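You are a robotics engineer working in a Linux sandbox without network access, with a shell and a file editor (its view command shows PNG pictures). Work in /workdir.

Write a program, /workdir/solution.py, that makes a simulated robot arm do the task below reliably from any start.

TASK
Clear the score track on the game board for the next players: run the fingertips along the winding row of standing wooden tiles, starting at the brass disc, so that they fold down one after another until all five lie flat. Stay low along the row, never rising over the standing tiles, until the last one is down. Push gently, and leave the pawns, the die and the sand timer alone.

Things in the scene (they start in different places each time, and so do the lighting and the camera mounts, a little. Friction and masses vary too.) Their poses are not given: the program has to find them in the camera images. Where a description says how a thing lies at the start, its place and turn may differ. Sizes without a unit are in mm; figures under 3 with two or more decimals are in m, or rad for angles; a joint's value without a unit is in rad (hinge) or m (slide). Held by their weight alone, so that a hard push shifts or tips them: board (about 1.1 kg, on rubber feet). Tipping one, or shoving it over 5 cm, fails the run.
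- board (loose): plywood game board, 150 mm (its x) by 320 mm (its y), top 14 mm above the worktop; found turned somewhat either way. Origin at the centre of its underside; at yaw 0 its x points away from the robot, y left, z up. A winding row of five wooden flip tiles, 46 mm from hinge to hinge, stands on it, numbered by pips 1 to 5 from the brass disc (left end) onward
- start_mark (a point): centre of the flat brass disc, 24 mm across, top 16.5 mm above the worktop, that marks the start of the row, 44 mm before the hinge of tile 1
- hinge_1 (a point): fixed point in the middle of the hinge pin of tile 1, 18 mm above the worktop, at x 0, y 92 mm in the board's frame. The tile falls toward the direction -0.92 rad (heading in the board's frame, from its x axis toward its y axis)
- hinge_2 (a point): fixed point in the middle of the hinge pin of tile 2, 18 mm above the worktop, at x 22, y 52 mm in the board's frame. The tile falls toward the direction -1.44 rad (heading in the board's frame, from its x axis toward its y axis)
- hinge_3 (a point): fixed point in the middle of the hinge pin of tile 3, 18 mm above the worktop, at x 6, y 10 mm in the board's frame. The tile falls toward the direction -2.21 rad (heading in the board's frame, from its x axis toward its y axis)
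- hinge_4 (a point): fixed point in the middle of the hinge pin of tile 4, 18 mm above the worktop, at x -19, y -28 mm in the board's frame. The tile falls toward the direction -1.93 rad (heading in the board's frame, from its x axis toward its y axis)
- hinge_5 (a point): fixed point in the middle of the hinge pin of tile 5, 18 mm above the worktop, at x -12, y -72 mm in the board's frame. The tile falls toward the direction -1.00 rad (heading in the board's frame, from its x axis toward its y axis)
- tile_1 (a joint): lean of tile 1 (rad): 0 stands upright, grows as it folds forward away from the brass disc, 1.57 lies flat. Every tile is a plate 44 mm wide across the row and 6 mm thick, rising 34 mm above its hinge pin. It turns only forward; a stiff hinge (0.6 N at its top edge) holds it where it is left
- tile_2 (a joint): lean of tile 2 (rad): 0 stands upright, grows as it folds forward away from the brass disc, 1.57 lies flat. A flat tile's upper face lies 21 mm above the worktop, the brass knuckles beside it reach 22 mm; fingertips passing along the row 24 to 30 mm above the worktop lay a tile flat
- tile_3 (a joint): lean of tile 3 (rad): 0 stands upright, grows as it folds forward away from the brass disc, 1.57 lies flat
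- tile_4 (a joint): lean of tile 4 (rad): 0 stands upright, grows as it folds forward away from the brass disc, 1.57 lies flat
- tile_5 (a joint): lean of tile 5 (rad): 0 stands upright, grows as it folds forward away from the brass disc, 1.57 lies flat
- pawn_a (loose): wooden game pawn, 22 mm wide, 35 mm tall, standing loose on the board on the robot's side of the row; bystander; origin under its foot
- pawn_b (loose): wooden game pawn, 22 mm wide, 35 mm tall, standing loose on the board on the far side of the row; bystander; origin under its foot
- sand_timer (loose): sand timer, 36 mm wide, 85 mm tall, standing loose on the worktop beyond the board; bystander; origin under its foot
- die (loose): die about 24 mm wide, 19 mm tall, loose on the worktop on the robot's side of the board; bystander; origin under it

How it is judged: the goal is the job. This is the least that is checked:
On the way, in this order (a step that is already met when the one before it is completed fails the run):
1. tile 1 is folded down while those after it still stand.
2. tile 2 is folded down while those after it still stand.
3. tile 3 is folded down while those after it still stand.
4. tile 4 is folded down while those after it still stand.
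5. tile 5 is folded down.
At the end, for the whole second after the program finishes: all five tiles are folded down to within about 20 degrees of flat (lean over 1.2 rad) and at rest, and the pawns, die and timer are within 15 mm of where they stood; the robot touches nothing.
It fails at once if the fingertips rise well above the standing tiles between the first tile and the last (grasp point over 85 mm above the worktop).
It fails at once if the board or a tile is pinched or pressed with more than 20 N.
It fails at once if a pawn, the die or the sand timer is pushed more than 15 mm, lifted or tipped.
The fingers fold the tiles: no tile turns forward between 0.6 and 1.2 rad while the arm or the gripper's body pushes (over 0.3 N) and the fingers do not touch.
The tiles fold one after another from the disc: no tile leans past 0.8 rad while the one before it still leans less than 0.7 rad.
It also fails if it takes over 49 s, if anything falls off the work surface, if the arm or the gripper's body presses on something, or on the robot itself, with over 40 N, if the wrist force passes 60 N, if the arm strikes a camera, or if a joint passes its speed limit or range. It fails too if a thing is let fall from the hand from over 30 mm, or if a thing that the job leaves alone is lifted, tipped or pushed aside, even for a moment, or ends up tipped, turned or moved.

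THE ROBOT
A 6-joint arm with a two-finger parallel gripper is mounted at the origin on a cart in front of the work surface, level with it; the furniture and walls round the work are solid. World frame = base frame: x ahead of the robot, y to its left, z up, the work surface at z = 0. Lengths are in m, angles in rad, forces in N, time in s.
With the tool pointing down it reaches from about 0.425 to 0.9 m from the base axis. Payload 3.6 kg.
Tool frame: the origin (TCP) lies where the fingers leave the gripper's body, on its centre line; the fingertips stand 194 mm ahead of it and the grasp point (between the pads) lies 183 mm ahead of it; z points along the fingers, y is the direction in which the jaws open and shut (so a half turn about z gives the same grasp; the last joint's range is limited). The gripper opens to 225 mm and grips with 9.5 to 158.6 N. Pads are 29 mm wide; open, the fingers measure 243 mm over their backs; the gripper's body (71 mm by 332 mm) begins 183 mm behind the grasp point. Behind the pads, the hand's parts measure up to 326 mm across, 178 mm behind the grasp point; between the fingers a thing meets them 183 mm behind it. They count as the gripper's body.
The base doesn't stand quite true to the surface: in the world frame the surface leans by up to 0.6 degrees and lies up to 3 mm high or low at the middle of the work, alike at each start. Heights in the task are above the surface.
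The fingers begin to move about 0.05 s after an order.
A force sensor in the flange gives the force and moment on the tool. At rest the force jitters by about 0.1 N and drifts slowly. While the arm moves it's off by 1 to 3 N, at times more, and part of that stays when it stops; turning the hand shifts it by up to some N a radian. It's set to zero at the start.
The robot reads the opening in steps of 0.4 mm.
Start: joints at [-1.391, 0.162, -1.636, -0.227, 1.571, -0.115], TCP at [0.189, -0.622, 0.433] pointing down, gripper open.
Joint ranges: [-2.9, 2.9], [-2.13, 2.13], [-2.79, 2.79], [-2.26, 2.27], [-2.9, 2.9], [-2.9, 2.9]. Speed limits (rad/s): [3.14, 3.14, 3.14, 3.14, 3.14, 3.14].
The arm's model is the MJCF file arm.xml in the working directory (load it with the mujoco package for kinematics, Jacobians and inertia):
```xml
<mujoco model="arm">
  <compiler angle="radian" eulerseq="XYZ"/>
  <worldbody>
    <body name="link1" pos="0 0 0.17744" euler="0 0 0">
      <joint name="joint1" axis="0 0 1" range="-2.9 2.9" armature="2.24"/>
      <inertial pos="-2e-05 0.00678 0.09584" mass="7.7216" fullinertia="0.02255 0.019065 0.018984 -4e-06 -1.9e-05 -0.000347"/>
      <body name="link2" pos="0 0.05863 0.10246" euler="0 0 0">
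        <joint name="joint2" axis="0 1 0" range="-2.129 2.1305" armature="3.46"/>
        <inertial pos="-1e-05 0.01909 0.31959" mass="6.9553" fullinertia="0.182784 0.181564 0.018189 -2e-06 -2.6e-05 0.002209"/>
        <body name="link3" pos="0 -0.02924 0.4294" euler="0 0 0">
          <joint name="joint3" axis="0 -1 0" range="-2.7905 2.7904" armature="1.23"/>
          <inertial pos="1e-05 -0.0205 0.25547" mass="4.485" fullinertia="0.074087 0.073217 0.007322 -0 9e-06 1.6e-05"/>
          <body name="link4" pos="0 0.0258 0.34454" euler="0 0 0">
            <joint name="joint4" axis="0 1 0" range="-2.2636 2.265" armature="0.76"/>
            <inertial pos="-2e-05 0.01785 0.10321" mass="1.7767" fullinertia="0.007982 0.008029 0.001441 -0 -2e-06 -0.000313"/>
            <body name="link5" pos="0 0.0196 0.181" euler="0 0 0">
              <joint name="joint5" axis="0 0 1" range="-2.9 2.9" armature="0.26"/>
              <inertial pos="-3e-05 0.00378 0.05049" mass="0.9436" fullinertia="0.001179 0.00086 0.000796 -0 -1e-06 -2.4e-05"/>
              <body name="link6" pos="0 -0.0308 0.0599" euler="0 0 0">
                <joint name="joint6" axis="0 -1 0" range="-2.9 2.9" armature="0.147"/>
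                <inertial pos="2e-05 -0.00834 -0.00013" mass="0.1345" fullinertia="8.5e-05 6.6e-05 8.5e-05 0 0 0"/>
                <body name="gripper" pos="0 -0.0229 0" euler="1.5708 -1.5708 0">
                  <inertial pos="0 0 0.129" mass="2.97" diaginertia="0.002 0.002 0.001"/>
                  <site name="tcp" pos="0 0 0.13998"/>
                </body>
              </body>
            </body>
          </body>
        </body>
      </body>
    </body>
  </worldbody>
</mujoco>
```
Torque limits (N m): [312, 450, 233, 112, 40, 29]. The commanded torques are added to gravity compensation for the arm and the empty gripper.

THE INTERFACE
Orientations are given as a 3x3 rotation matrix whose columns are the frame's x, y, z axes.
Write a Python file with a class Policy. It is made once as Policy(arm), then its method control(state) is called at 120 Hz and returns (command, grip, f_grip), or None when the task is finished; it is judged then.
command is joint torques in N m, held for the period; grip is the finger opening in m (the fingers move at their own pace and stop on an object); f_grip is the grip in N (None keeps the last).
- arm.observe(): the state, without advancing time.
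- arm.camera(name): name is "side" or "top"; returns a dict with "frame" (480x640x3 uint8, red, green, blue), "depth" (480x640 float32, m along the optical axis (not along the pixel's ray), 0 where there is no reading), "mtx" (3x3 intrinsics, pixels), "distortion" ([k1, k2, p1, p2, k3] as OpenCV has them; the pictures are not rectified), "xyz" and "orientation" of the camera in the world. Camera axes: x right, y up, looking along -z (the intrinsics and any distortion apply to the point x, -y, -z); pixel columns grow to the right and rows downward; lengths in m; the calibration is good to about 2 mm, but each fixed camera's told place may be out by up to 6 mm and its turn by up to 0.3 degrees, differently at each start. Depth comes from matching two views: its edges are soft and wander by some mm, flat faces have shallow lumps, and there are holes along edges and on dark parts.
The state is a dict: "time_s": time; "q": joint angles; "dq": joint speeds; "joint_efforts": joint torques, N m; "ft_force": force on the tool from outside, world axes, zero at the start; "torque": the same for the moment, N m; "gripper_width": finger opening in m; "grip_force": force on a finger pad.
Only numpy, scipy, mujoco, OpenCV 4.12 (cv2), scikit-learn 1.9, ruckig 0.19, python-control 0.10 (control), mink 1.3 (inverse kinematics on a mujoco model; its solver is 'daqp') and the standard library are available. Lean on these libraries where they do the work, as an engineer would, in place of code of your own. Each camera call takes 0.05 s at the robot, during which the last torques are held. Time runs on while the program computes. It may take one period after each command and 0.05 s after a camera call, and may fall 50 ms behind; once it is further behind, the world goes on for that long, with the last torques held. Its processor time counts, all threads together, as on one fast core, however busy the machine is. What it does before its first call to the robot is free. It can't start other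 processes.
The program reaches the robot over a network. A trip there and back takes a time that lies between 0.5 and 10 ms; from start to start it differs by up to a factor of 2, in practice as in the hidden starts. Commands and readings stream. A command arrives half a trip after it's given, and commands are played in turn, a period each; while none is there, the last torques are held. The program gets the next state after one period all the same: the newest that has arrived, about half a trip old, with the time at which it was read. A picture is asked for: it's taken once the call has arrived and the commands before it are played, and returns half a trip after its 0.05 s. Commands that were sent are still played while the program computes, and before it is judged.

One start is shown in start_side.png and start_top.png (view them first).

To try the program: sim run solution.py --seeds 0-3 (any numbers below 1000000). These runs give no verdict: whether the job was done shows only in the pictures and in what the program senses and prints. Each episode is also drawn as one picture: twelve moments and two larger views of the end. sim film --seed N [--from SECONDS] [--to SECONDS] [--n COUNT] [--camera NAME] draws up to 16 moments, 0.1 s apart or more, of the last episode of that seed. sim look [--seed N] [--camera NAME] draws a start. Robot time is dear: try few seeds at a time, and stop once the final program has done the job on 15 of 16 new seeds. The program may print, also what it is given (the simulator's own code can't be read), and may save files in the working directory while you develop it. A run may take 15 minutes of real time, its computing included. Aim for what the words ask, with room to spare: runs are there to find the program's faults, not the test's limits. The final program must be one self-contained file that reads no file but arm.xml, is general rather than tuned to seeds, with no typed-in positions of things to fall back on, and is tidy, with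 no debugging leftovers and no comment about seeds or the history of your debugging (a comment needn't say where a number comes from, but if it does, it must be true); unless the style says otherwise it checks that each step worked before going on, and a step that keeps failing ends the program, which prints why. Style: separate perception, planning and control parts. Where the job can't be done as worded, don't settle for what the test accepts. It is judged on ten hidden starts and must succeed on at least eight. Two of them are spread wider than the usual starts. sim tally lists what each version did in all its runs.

View /workdir/start_side.png

View /workdir/start_top.png

```bash
cd /workdir; ls -la; cat arm.xml; sim --help; nproc
```

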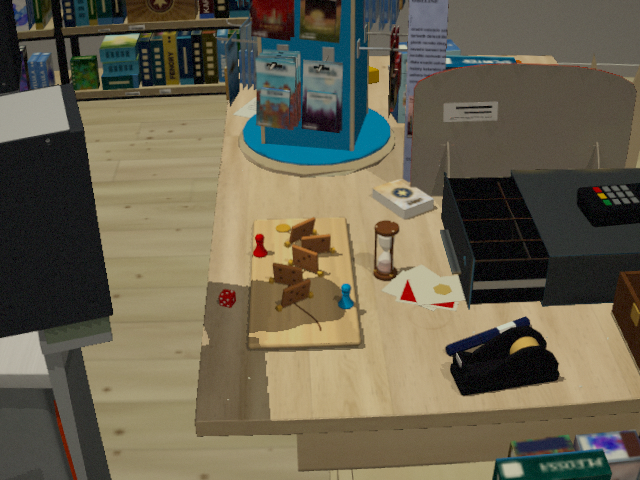

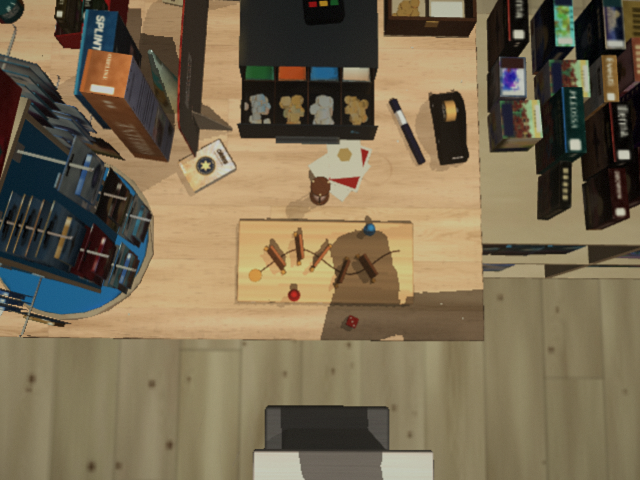

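```text
total 928
drwxr-xr-x  3 agent agent   4096 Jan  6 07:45 .
drwxr-xr-x 23 root  root    4096 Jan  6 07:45 ..
-rw-r--r--  1 agent agent   2094 Jan  1  1970 arm.xml
drwxr-xr-x  2 agent agent   4096 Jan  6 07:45 pics
-rw-r--r--  1 agent agent 498603 Jan  1  1970 start_side.png
-rw-r--r--  1 agent agent 432037 Jan  1  1970 start_top.png
<mujoco model="arm">
  <compiler angle="radian" eulerseq="XYZ"/>
  <worldbody>
    <body name="link1" pos="0 0 0.17744" euler="0 0 0">
      <joint name="joint1" axis="0 0 1" range="-2.9 2.9" armature="2.24"/>
      <inertial pos="-2e-05 0.00678 0.09584" mass="7.7216" fullinertia="0.02255 0.019065 0.018984 -4e-06 -1.9e-05 -0.000347"/>
      <body name="link2" pos="0 0.05863 0.10246" euler="0 0 0">
        <joint name="joint2" axis="0 1 0" range="-2.129 2.1305" armature="3.46"/>
        <inertial pos="-1e-05 0.01909 0.31959" mass="6.9553" fullinertia="0.182784 0.181564 0.018189 -2e-06 -2.6e-05 0.002209"/>
        <body name="link3" pos="0 -0.02924 0.4294" euler="0 0 0">
          <joint name="joint3" axis="0 -1 0" range="-2.7905 2.7904" armature="1.23"/>
          <inertial pos="1e-05 -0.0205 0.25547" mass="4.485" fullinertia="0.074087 0.073217 0.007322 -0 9e-06 1.6e-05"/>
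          <body name="link4" pos="0 0.0258 0.34454" euler="0 0 0">
            <joint name="joint4" axis="0 1 0" range="-2.2636 2.265" armature="0.76"/>
            <inertial pos="-2e-05 0.01785 0.10321" mass="1.7767" fullinertia="0.007982 0.008029 0.001441 -0 -2e-06 -0.000313"/>
            <body name="link5" pos="0 0.0196 0.181" euler="0 0 0">
              <joint name="joint5" axis="0 0 1" range="-2.9 2.9" armature="0.26"/>
              <inertial pos="-3e-05 0.00378 0.05049" mass="0.9436" fullinertia="0.001179 0.00086 0.000796 -0 -1e-06 -2.4e-05"/>
              <body name="link6" pos="0 -0.0308 0.0599" euler="0 0 0">
                <joint name="joint6" axis="0 -1 0" range="-2.9 2.9" armature="0.147"/>
                <inertial pos="2e-05 -0.00834 -0.00013" mass="0.1345" fullinertia="8.5e-05 6.6e-05 8.5e-05 0 0 0"/>
                <body name="gripper" pos="0 -0.0229 0" euler="1.5708 -1.5708 0">
                  <inertial pos="0 0 0.129" mass="2.97" diaginertia="0.002 0.002 0.001"/>
                  <site name="tcp" pos="0 0 0.13998"/>
                </body>
              </body>
            </body>
          </body>
        </body>
      </body>
    </body>
  </worldbody>
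</mujoco>usage: sim [-h] {run,look,film,tally} ...

positional arguments:
  {run,look,film,tally}

options:
  -h, --help            show this help message and exit
4
```

```bash
cd /workdir; sim run --help; sim look --help; sim film --help; mkdir -p dev; cat > dev/probe.py <<'E'
import numpy as np, pickle, os, time
class Policy:
    def __init__(s, arm):
        s.arm=arm
    def control(s, st):
        d={n:[s.arm.camera(n) for _ in range(3)] for n in ("top","side")}
        d['st']=st
        k=len([f for f in os.listdir('/workdir/dev') if f.endswith('.pkl')])
        pickle.dump(d,open('/workdir/dev/cap_%d_%d.pkl'%(k,os.getpid()),'wb'))
        print(st, s.arm.observe())
        for n in ("top","side"): print({k:v for k,v in d[n][0].items() if k not in('frame','depth')})
        return None
E
sim run dev/probe.py --seeds 0-3; ls dev pics
```

```text
usage: sim run [-h] [--seeds SEEDS] [--film] program

positional arguments:
  program

options:
  -h, --help     show this help message and exit
  --seeds SEEDS
  --film
usage: sim look [-h] [--seed SEED] [--camera CAMERA]

options:
  -h, --help       show this help message and exit
  --seed SEED
  --camera CAMERA
usage: sim film [-h] [--seed SEED] [--from START] [--to STOP] [--n N]
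                [--camera CAMERA]

options:
  -h, --help       show this help message and exit
  --seed SEED
  --from START
  --to STOP
  --n N
  --camera CAMERA
seed 0: ran (1.65 s)
  peaks (forces smoothed over 0.04 s; joint_speed as a share of its limit): {'wrist_N': 0.91, 'joint_speed': 0.0}
  printed:
    {'time_s': 0.0, 'q': array([-1.39130652,  0.16184219, -1.6363263 , -0.22642166,  1.5708005 ,
           -0.11531774]), 'dq': array([ 0.001581  , -0.00091341, -0.00319373, -0.00132149, -0.00263247,
           -0.00010184]), 'joint_efforts': array([ 2.27177445e-02, -5.14212800e+01,  4.07723372e+01, -1.10506929e+01,
           -1.02130248e-02,  1.18238067e-02]), 'ft_force': array([0., 0., 0.]), 'torque': array([-7.46044843e-05, -1.04970893e-03,  6.34979847e-04]), 'grip_force': 0.0, 'gripper_width': 0.224824} {'time_s': 0.35, 'q': array([-1.39130581,  0.16185922, -1.63633538, -0.22642398,  1.57079351,
           -0.11531507]), 'dq': array([-0.00118148, -0.00283605,  0.0009181 ,  0.00041424, -0.00134098,
           -0.00103545]), 'joint_efforts': array([-3.64869930e-03, -5.23267917e+01,  4.13428683e+01, -1.12672772e+01,
           -3.25038740e-02, -1.81919123e-02]), 'ft_force': array([-0.28260771, -0.44408261,  0.07074525]), 'torque': array([-0.0284899 ,  0.00705827, -0.01036718]), 'grip_force': 0.0, 'gripper_width': 0.224824}
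    {'mtx': array([[755.29349373,   0.        , 321.0572454 ],
           [  0.        , 755.29349373, 231.95602601],
           [  0.        ,   0.        ,   1.        ]]), 'distortion': array([-0.0259662,  0.       ,  0.       ,  0.       ,  0.       ]), 'xyz': array([0.31848921, 0.0867524 , 1.34639669]), 'orientation': array([[ 0.00260298,  0.98764539, -0.15668376],
           [-0.99994906,  0.00409869,  0.00922369],
           [ 0.00975193,  0.15665177,  0.98760575]])}
    {'mtx': array([[909.72839166,   0.        , 323.22070635],
           [  0.        , 909.72839166, 237.0656929 ],
           [  0.        ,   0.        ,   1.        ]]), 'distortion': array([-0.33077595,  0.        ,  0.        ,  0.        ,  0.        ]), 'xyz': array([ 0.4573139 , -1.04993938,  0.75465806]), 'orientation': array([[ 0.99841902,  0.04274951, -0.03649568],
           [-0.05378035,  0.53773876, -0.8413945 ],
           [-0.01634406,  0.84202702,  0.53918769]])}
seed 1: ran (1.62 s)
  peaks (forces smoothed over 0.04 s; joint_speed as a share of its limit): {'wrist_N': 0.91, 'joint_speed': 0.0}
  printed:
    {'time_s': 0.0, 'q': array([-1.39129829,  0.16184973, -1.63633777, -0.22642985,  1.57080282,
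           -0.11529598]), 'dq': array([-0.00059378,  0.00061967, -0.00272988, -0.00014349,  0.00341928,
            0.00264224]), 'joint_efforts': array([ 2.91477685e-02, -5.14601624e+01,  4.07870127e+01, -1.10462894e+01,
            2.25529464e-02,  2.75756069e-02]), 'ft_force': array([0., 0., 0.]), 'torque': array([0.01216672, 0.00811068, 0.00458456]), 'grip_force': 0.0, 'gripper_width': 0.224824} {'time_s': 0.325, 'q': array([-1.39130931,  0.16185179, -1.63634348, -0.22642457,  1.5707981 ,
           -0.11529536]), 'dq': array([ 0.00190064, -0.00077212, -0.00109324, -0.00082325,  0.00020813,
            0.00056064]), 'joint_efforts': array([ 3.04899656e-02, -5.23740338e+01,  4.13668972e+01, -1.12857086e+01,
            1.26420720e-02, -2.35367011e-02]), 'ft_force': array([ 0.02268967,  0.34450544, -0.01198422]), 'torque': array([ 0.0018529 , -0.00425059, -0.00246242]), 'grip_force': 0.0, 'gripper_width': 0.224824}
    {'mtx': array([[755.29349373,   0.        , 321.0572454 ],
           [  0.        , 755.29349373, 231.95602601],
           [  0.        ,   0.        ,   1.        ]]), 'distortion': array([-0.0259662,  0.       ,  0.       ,  0.       ,  0.       ]), 'xyz': array([0.31827891, 0.07602799, 1.34199374]), 'orientation': array([[-0.01918582,  0.99101699, -0.13235269],
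           [-0.99974733, -0.01746496,  0.01415079],
           [ 0.01171214,  0.13259074,  0.99110167]])}
    {'mtx': array([[909.72839166,   0.        , 323.22070635],
           [  0.        , 909.72839166, 237.0656929 ],
           [  0.        ,   0.        ,   1.        ]]), 'distortion': array([-0.33077595,  0.        ,  0.        ,  0.        ,  0.        ]), 'xyz': array([ 0.47482582, -1.04477119,  0.77787519]), 'orientation': array([[ 0.99940705,  0.02433333, -0.02436042],
           [-0.03385638,  0.56570041, -0.82391552],
           [-0.00626791,  0.82425174,  0.56618882]])}
seed 2: ran (1.62 s)
  peaks (forces smoothed over 0.04 s; joint_speed as a share of its limit): {'wrist_N': 0.91, 'joint_speed': 0.0}
  printed:
    {'time_s': 0.0, 'q': array([-1.39128722,  0.16185001, -1.63633248, -0.22642243,  1.57079387,
           -0.11528938]), 'dq': array([-0.00098596, -0.00134386,  0.00195558,  0.00112209,  0.00189542,
           -0.00241431]), 'joint_efforts': array([ 2.28242646e-02, -5.14862995e+01,  4.07711784e+01, -1.10512840e+01,
           -7.52249897e-03, -2.13957380e-02]), 'ft_force': array([0., 0., 0.]), 'torque': array([-0.00018677,  0.00176756,  0.0013329 ]), 'grip_force': 0.0, 'gripper_width': 0.224824} {'time_s': 0.325, 'q': array([-1.39129375,  0.16185783, -1.63632728, -0.226424  ,  1.57080831,
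           -0.11530094]), 'dq': array([ 7.11840305e-04,  1.34270945e-03,  4.25158372e-04, -8.05710523e-05,
           -7.43717945e-04,  6.08267249e-04]), 'joint_efforts': array([-4.66436563e-02, -5.24243348e+01,  4.13356741e+01, -1.12440982e+01,
           -7.45703812e-02, -3.67014476e-02]), 'ft_force': array([-0.06260765, -0.40398712, -0.38400412]), 'torque': array([0.01302139, 0.00964573, 0.02661156]), 'grip_force': 0.0, 'gripper_width': 0.224824}
    {'mtx': array([[755.29349373,   0.        , 321.0572454 ],
           [  0.        , 755.29349373, 231.95602601],
           [  0.        ,   0.        ,   1.        ]]), 'distortion': array([-0.0259662,  0.       ,  0.       ,  0.       ,  0.       ]), 'xyz': array([0.30446326, 0.06872313, 1.37087736]), 'orientation': array([[-2.91398454e-02,  9.87859496e-01, -1.52592545e-01],
           [-9.99575299e-01, -2.87523380e-02,  4.74596898e-03],
           [ 3.00958099e-04,  1.52666035e-01,  9.88277790e-01]])}
    {'mtx': array([[909.72839166,   0.        , 323.22070635],
           [  0.        , 909.72839166, 237.0656929 ],
           [  0.        ,   0.        ,   1.        ]]), 'distortion': array([-0.33077595,  0.        ,  0.        ,  0.        ,  0.        ]), 'xyz': array([ 0.47991971, -1.04986101,  0.77301627]), 'orientation': array([[ 0.9989028 ,  0.03308549, -0.03314447],
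           [-0.04569144,  0.53329739, -0.84469295],
           [-0.01027123,  0.84528057,  0.53422398]])}
seed 3: ran (1.63 s)
  peaks (forces smoothed over 0.04 s; joint_speed as a share of its limit): {'wrist_N': 0.91, 'joint_speed': 0.0}
  printed:
    {'time_s': 0.0, 'q': array([-1.3912952 ,  0.16184853, -1.6363407 , -0.22642336,  1.5708139 ,
           -0.11530032]), 'dq': array([-0.00150388,  0.00163661,  0.00029985,  0.00174812, -0.00063146,
           -0.00167577]), 'joint_efforts': array([-1.99301136e-03, -5.15302125e+01,  4.07644983e+01, -1.10180180e+01,
            6.46970207e-03, -4.28898198e-03]), 'ft_force': array([0., 0., 0.]), 'torque': array([-0.00957819,  0.00150021,  0.00730169]), 'grip_force': 0.0, 'gripper_width': 0.224824} {'time_s': 0.3333, 'q': array([-1.39128986,  0.16184626, -1.63634635, -0.22642354,  1.57079743,
           -0.11529217]), 'dq': array([ 0.00034628, -0.00077753, -0.00116456, -0.00131486, -0.00076864,
           -0.00097213]), 'joint_efforts': array([ 1.05604667e-02, -5.24070344e+01,  4.13560753e+01, -1.12617096e+01,
            2.68591242e-02,  3.58827843e-02]), 'ft_force': array([-0.55086887,  0.06299228, -0.25871441]), 'torque': array([-0.00288903,  0.00398297, -0.01086382]), 'grip_force': 0.0, 'gripper_width': 0.224824}
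    {'mtx': array([[755.29349373,   0.        , 321.0572454 ],
           [  0.        , 755.29349373, 231.95602601],
           [  0.        ,   0.        ,   1.        ]]), 'distortion': array([-0.0259662,  0.       ,  0.       ,  0.       ,  0.       ]), 'xyz': array([0.31972891, 0.06825852, 1.36584392]), 'orientation': array([[-0.01240021,  0.99012831, -0.13961436],
           [-0.99991812, -0.01183731,  0.00486149],
           [ 0.00316084,  0.13966321,  0.99019402]])}
    {'mtx': array([[909.72839166,   0.        , 323.22070635],
           [  0.        , 909.72839166, 237.0656929 ],
           [  0.        ,   0.        ,   1.        ]]), 'distortion': array([-0.33077595,  0.        ,  0.        ,  0.        ,  0.        ]), 'xyz': array([ 0.45688242, -1.05234307,  0.76966168]), 'orientation': array([[ 0.99885352, -0.00159759, -0.04784455],
           [-0.03908708,  0.54979942, -0.83438169],
           [ 0.02763791,  0.83529518,  0.54910664]])}
4 run
dev:
cap_0_925.pkl
cap_1_926.pkl
cap_2_922.pkl
cap_3_921.pkl
probe.py

pics:
```

```bash
cd /workdir; cat > dev/v.py <<'E'
import numpy as np, pickle, glob, cv2
def cloud(c):
    v,u=np.mgrid[:480,:640]
    n=cv2.undistortPoints(np.stack([u,v],-1).reshape(-1,1,2).astype(float),c['mtx'],c['distortion']).reshape(480,640,2)
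    d=c['depth']
    p=np.stack([n[...,0]*d,-n[...,1]*d,-d],-1)
    return p@c['orientation'].T+c['xyz']
if __name__=='__main__':
  rows=[]
  for f in sorted(glob.glob('dev/cap*.pkl')):
    d=pickle.load(open(f,'rb'))
    r=[]
    for n,sl in(('top',np.s_[160:350,190:460]),('side',np.s_[190:380,180:450])):
        c=d[n][0];P=cloud(c)
        print(n,np.std((d[n][0]['depth']-d[n][1]['depth'])[sl][(d[n][0]['depth']*d[n][1]['depth'])[sl]>0]))
        h=cv2.applyColorMap(np.clip((P[...,2]+.01)/.07*255,0,255).astype('u1'),cv2.COLORMAP_TURBO);h[c['depth']==0]=0
        r+=[c['frame'][...,::-1][sl],h[sl]]
    rows.append(np.hstack(r))
  cv2.imwrite('dev/a.png',cv2.resize(np.vstack(rows),None,fx=1.8,fy=1.8,interpolation=cv2.INTER_CUBIC))
E
python3 dev/v.py; for s in 4 5 6; do sim look --seed $s; done
```

View /workdir/dev/a.png

```text
top 0.0074715507
side 0.00877603
top 0.006485664
side 0.0086870715
top 0.0059274537
side 0.010196206
top 0.010837149
side 0.0112043815
picture: /workdir/pics/look_1.png
picture: /workdir/pics/look_2.png
picture: /workdir/pics/look_3.png
```

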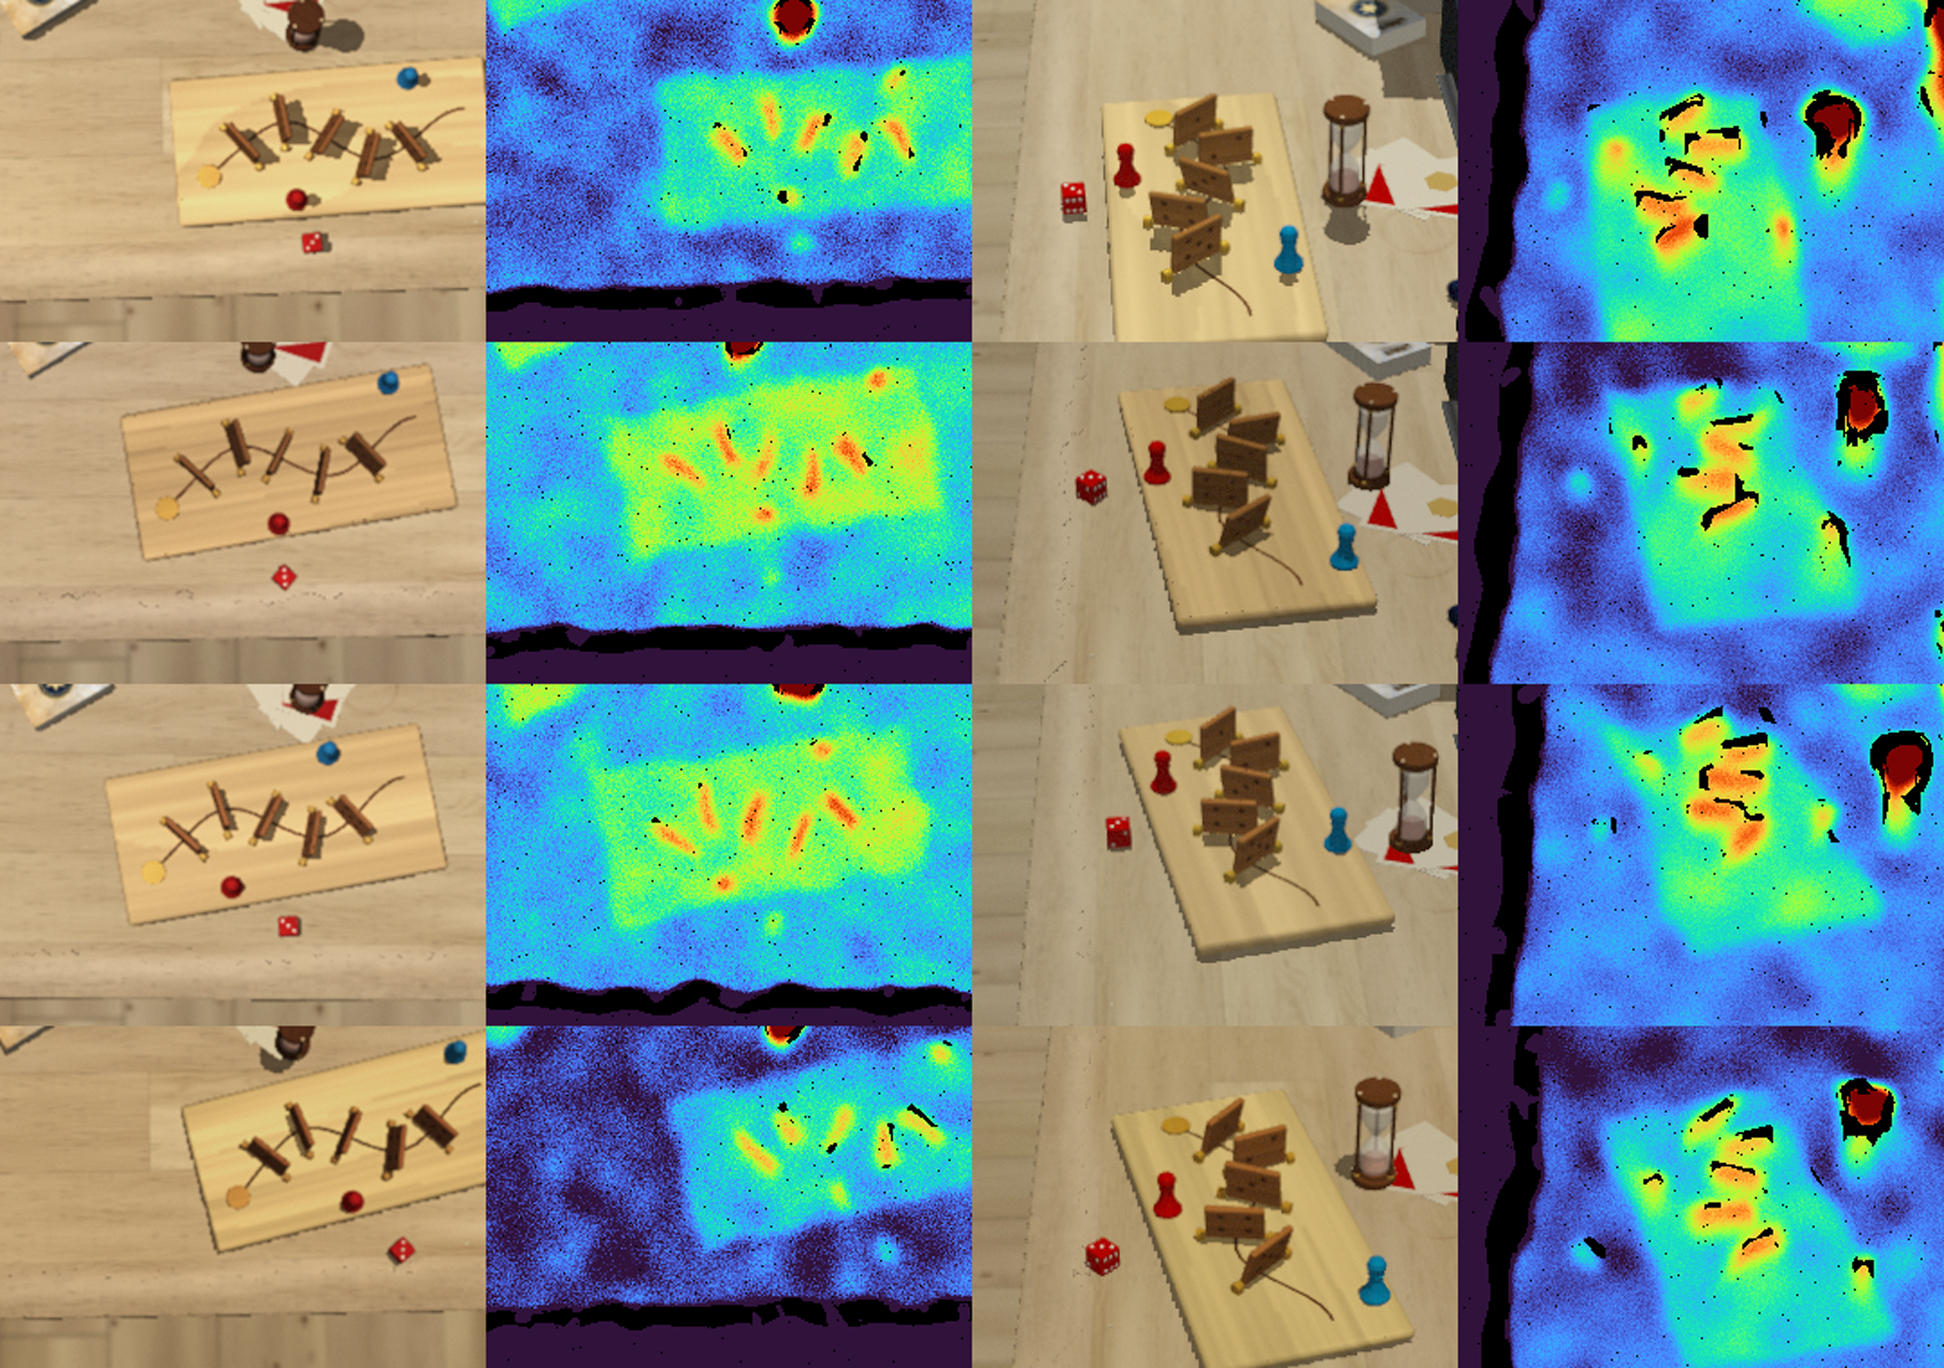

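View /workdir/pics/look_1.png

```bash
cd /workdir; cat > dev/v2.py <<'E'
import sys; sys.path.insert(0,'dev')
from v import *
ims=[]
for f in sorted(glob.glob('dev/cap*.pkl'))[:2]:
    d=pickle.load(open(f,'rb'))
    H=np.full((700,700),-1.)
    for n in('top','side'):
        P=cloud(d[n][0])[d[n][0]['depth']>0]
        i=((1.2-P[:,0])/.0025).astype(int);j=((.85-P[:,1])/.0025).astype(int)
        ok=(i>=0)&(i<700)&(j>=0)&(j<700)
        np.maximum.at(H,(i[ok],j[ok]),P[ok,2])
    h=cv2.applyColorMap(np.clip((H+.05)/.65*255,0,255).astype('u1'),cv2.COLORMAP_TURBO);h[H==-1]=0
    for x in np.arange(0,1.2,.2): cv2.putText(h,'%.1f'%x,(0,int((1.2-x)/.0025)),0,.4,(255,255,255))
    for y in np.arange(-.8,.9,.2): cv2.putText(h,'|%.1f'%y,(int((.85-y)/.0025),520),0,.4,(255,255,255))
    ims.append(h[:540])
cv2.imwrite('dev/a.png',np.hstack(ims))
import mujoco
m=mujoco.MjModel.from_xml_path('arm.xml');D=mujoco.MjData(m);D.qpos[:]=d['st']['q'];mujoco.mj_forward(m,D);print(D.site_xpos,D.site_xmat.reshape(3,3),D.xpos)
E
python3 dev/v2.py
```

View /workdir/dev/a.png

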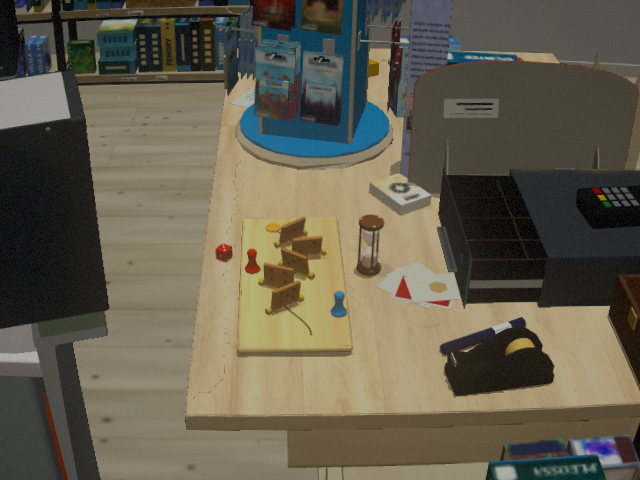

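```text
[[ 0.18885277 -0.62185127  0.43210223]] [[ 2.90546269e-01 -9.56860932e-01 -1.52298944e-04]
 [-9.56860461e-01 -2.90546279e-01  9.58165427e-04]
 [-9.61080955e-04 -1.32662552e-04 -9.99999529e-01]] [[ 0.          0.          0.        ]
 [ 0.          0.          0.17744   ]
 [ 0.05768798  0.01046773  0.2799    ]
 [ 0.04127173 -0.06283573  0.70368821]
 [ 0.12658741 -0.38850683  0.6260157 ]
 [ 0.17818799 -0.56309924  0.62584021]
 [ 0.18887766 -0.62200731  0.59498215]
 [ 0.18887409 -0.62198539  0.57208216]]
```

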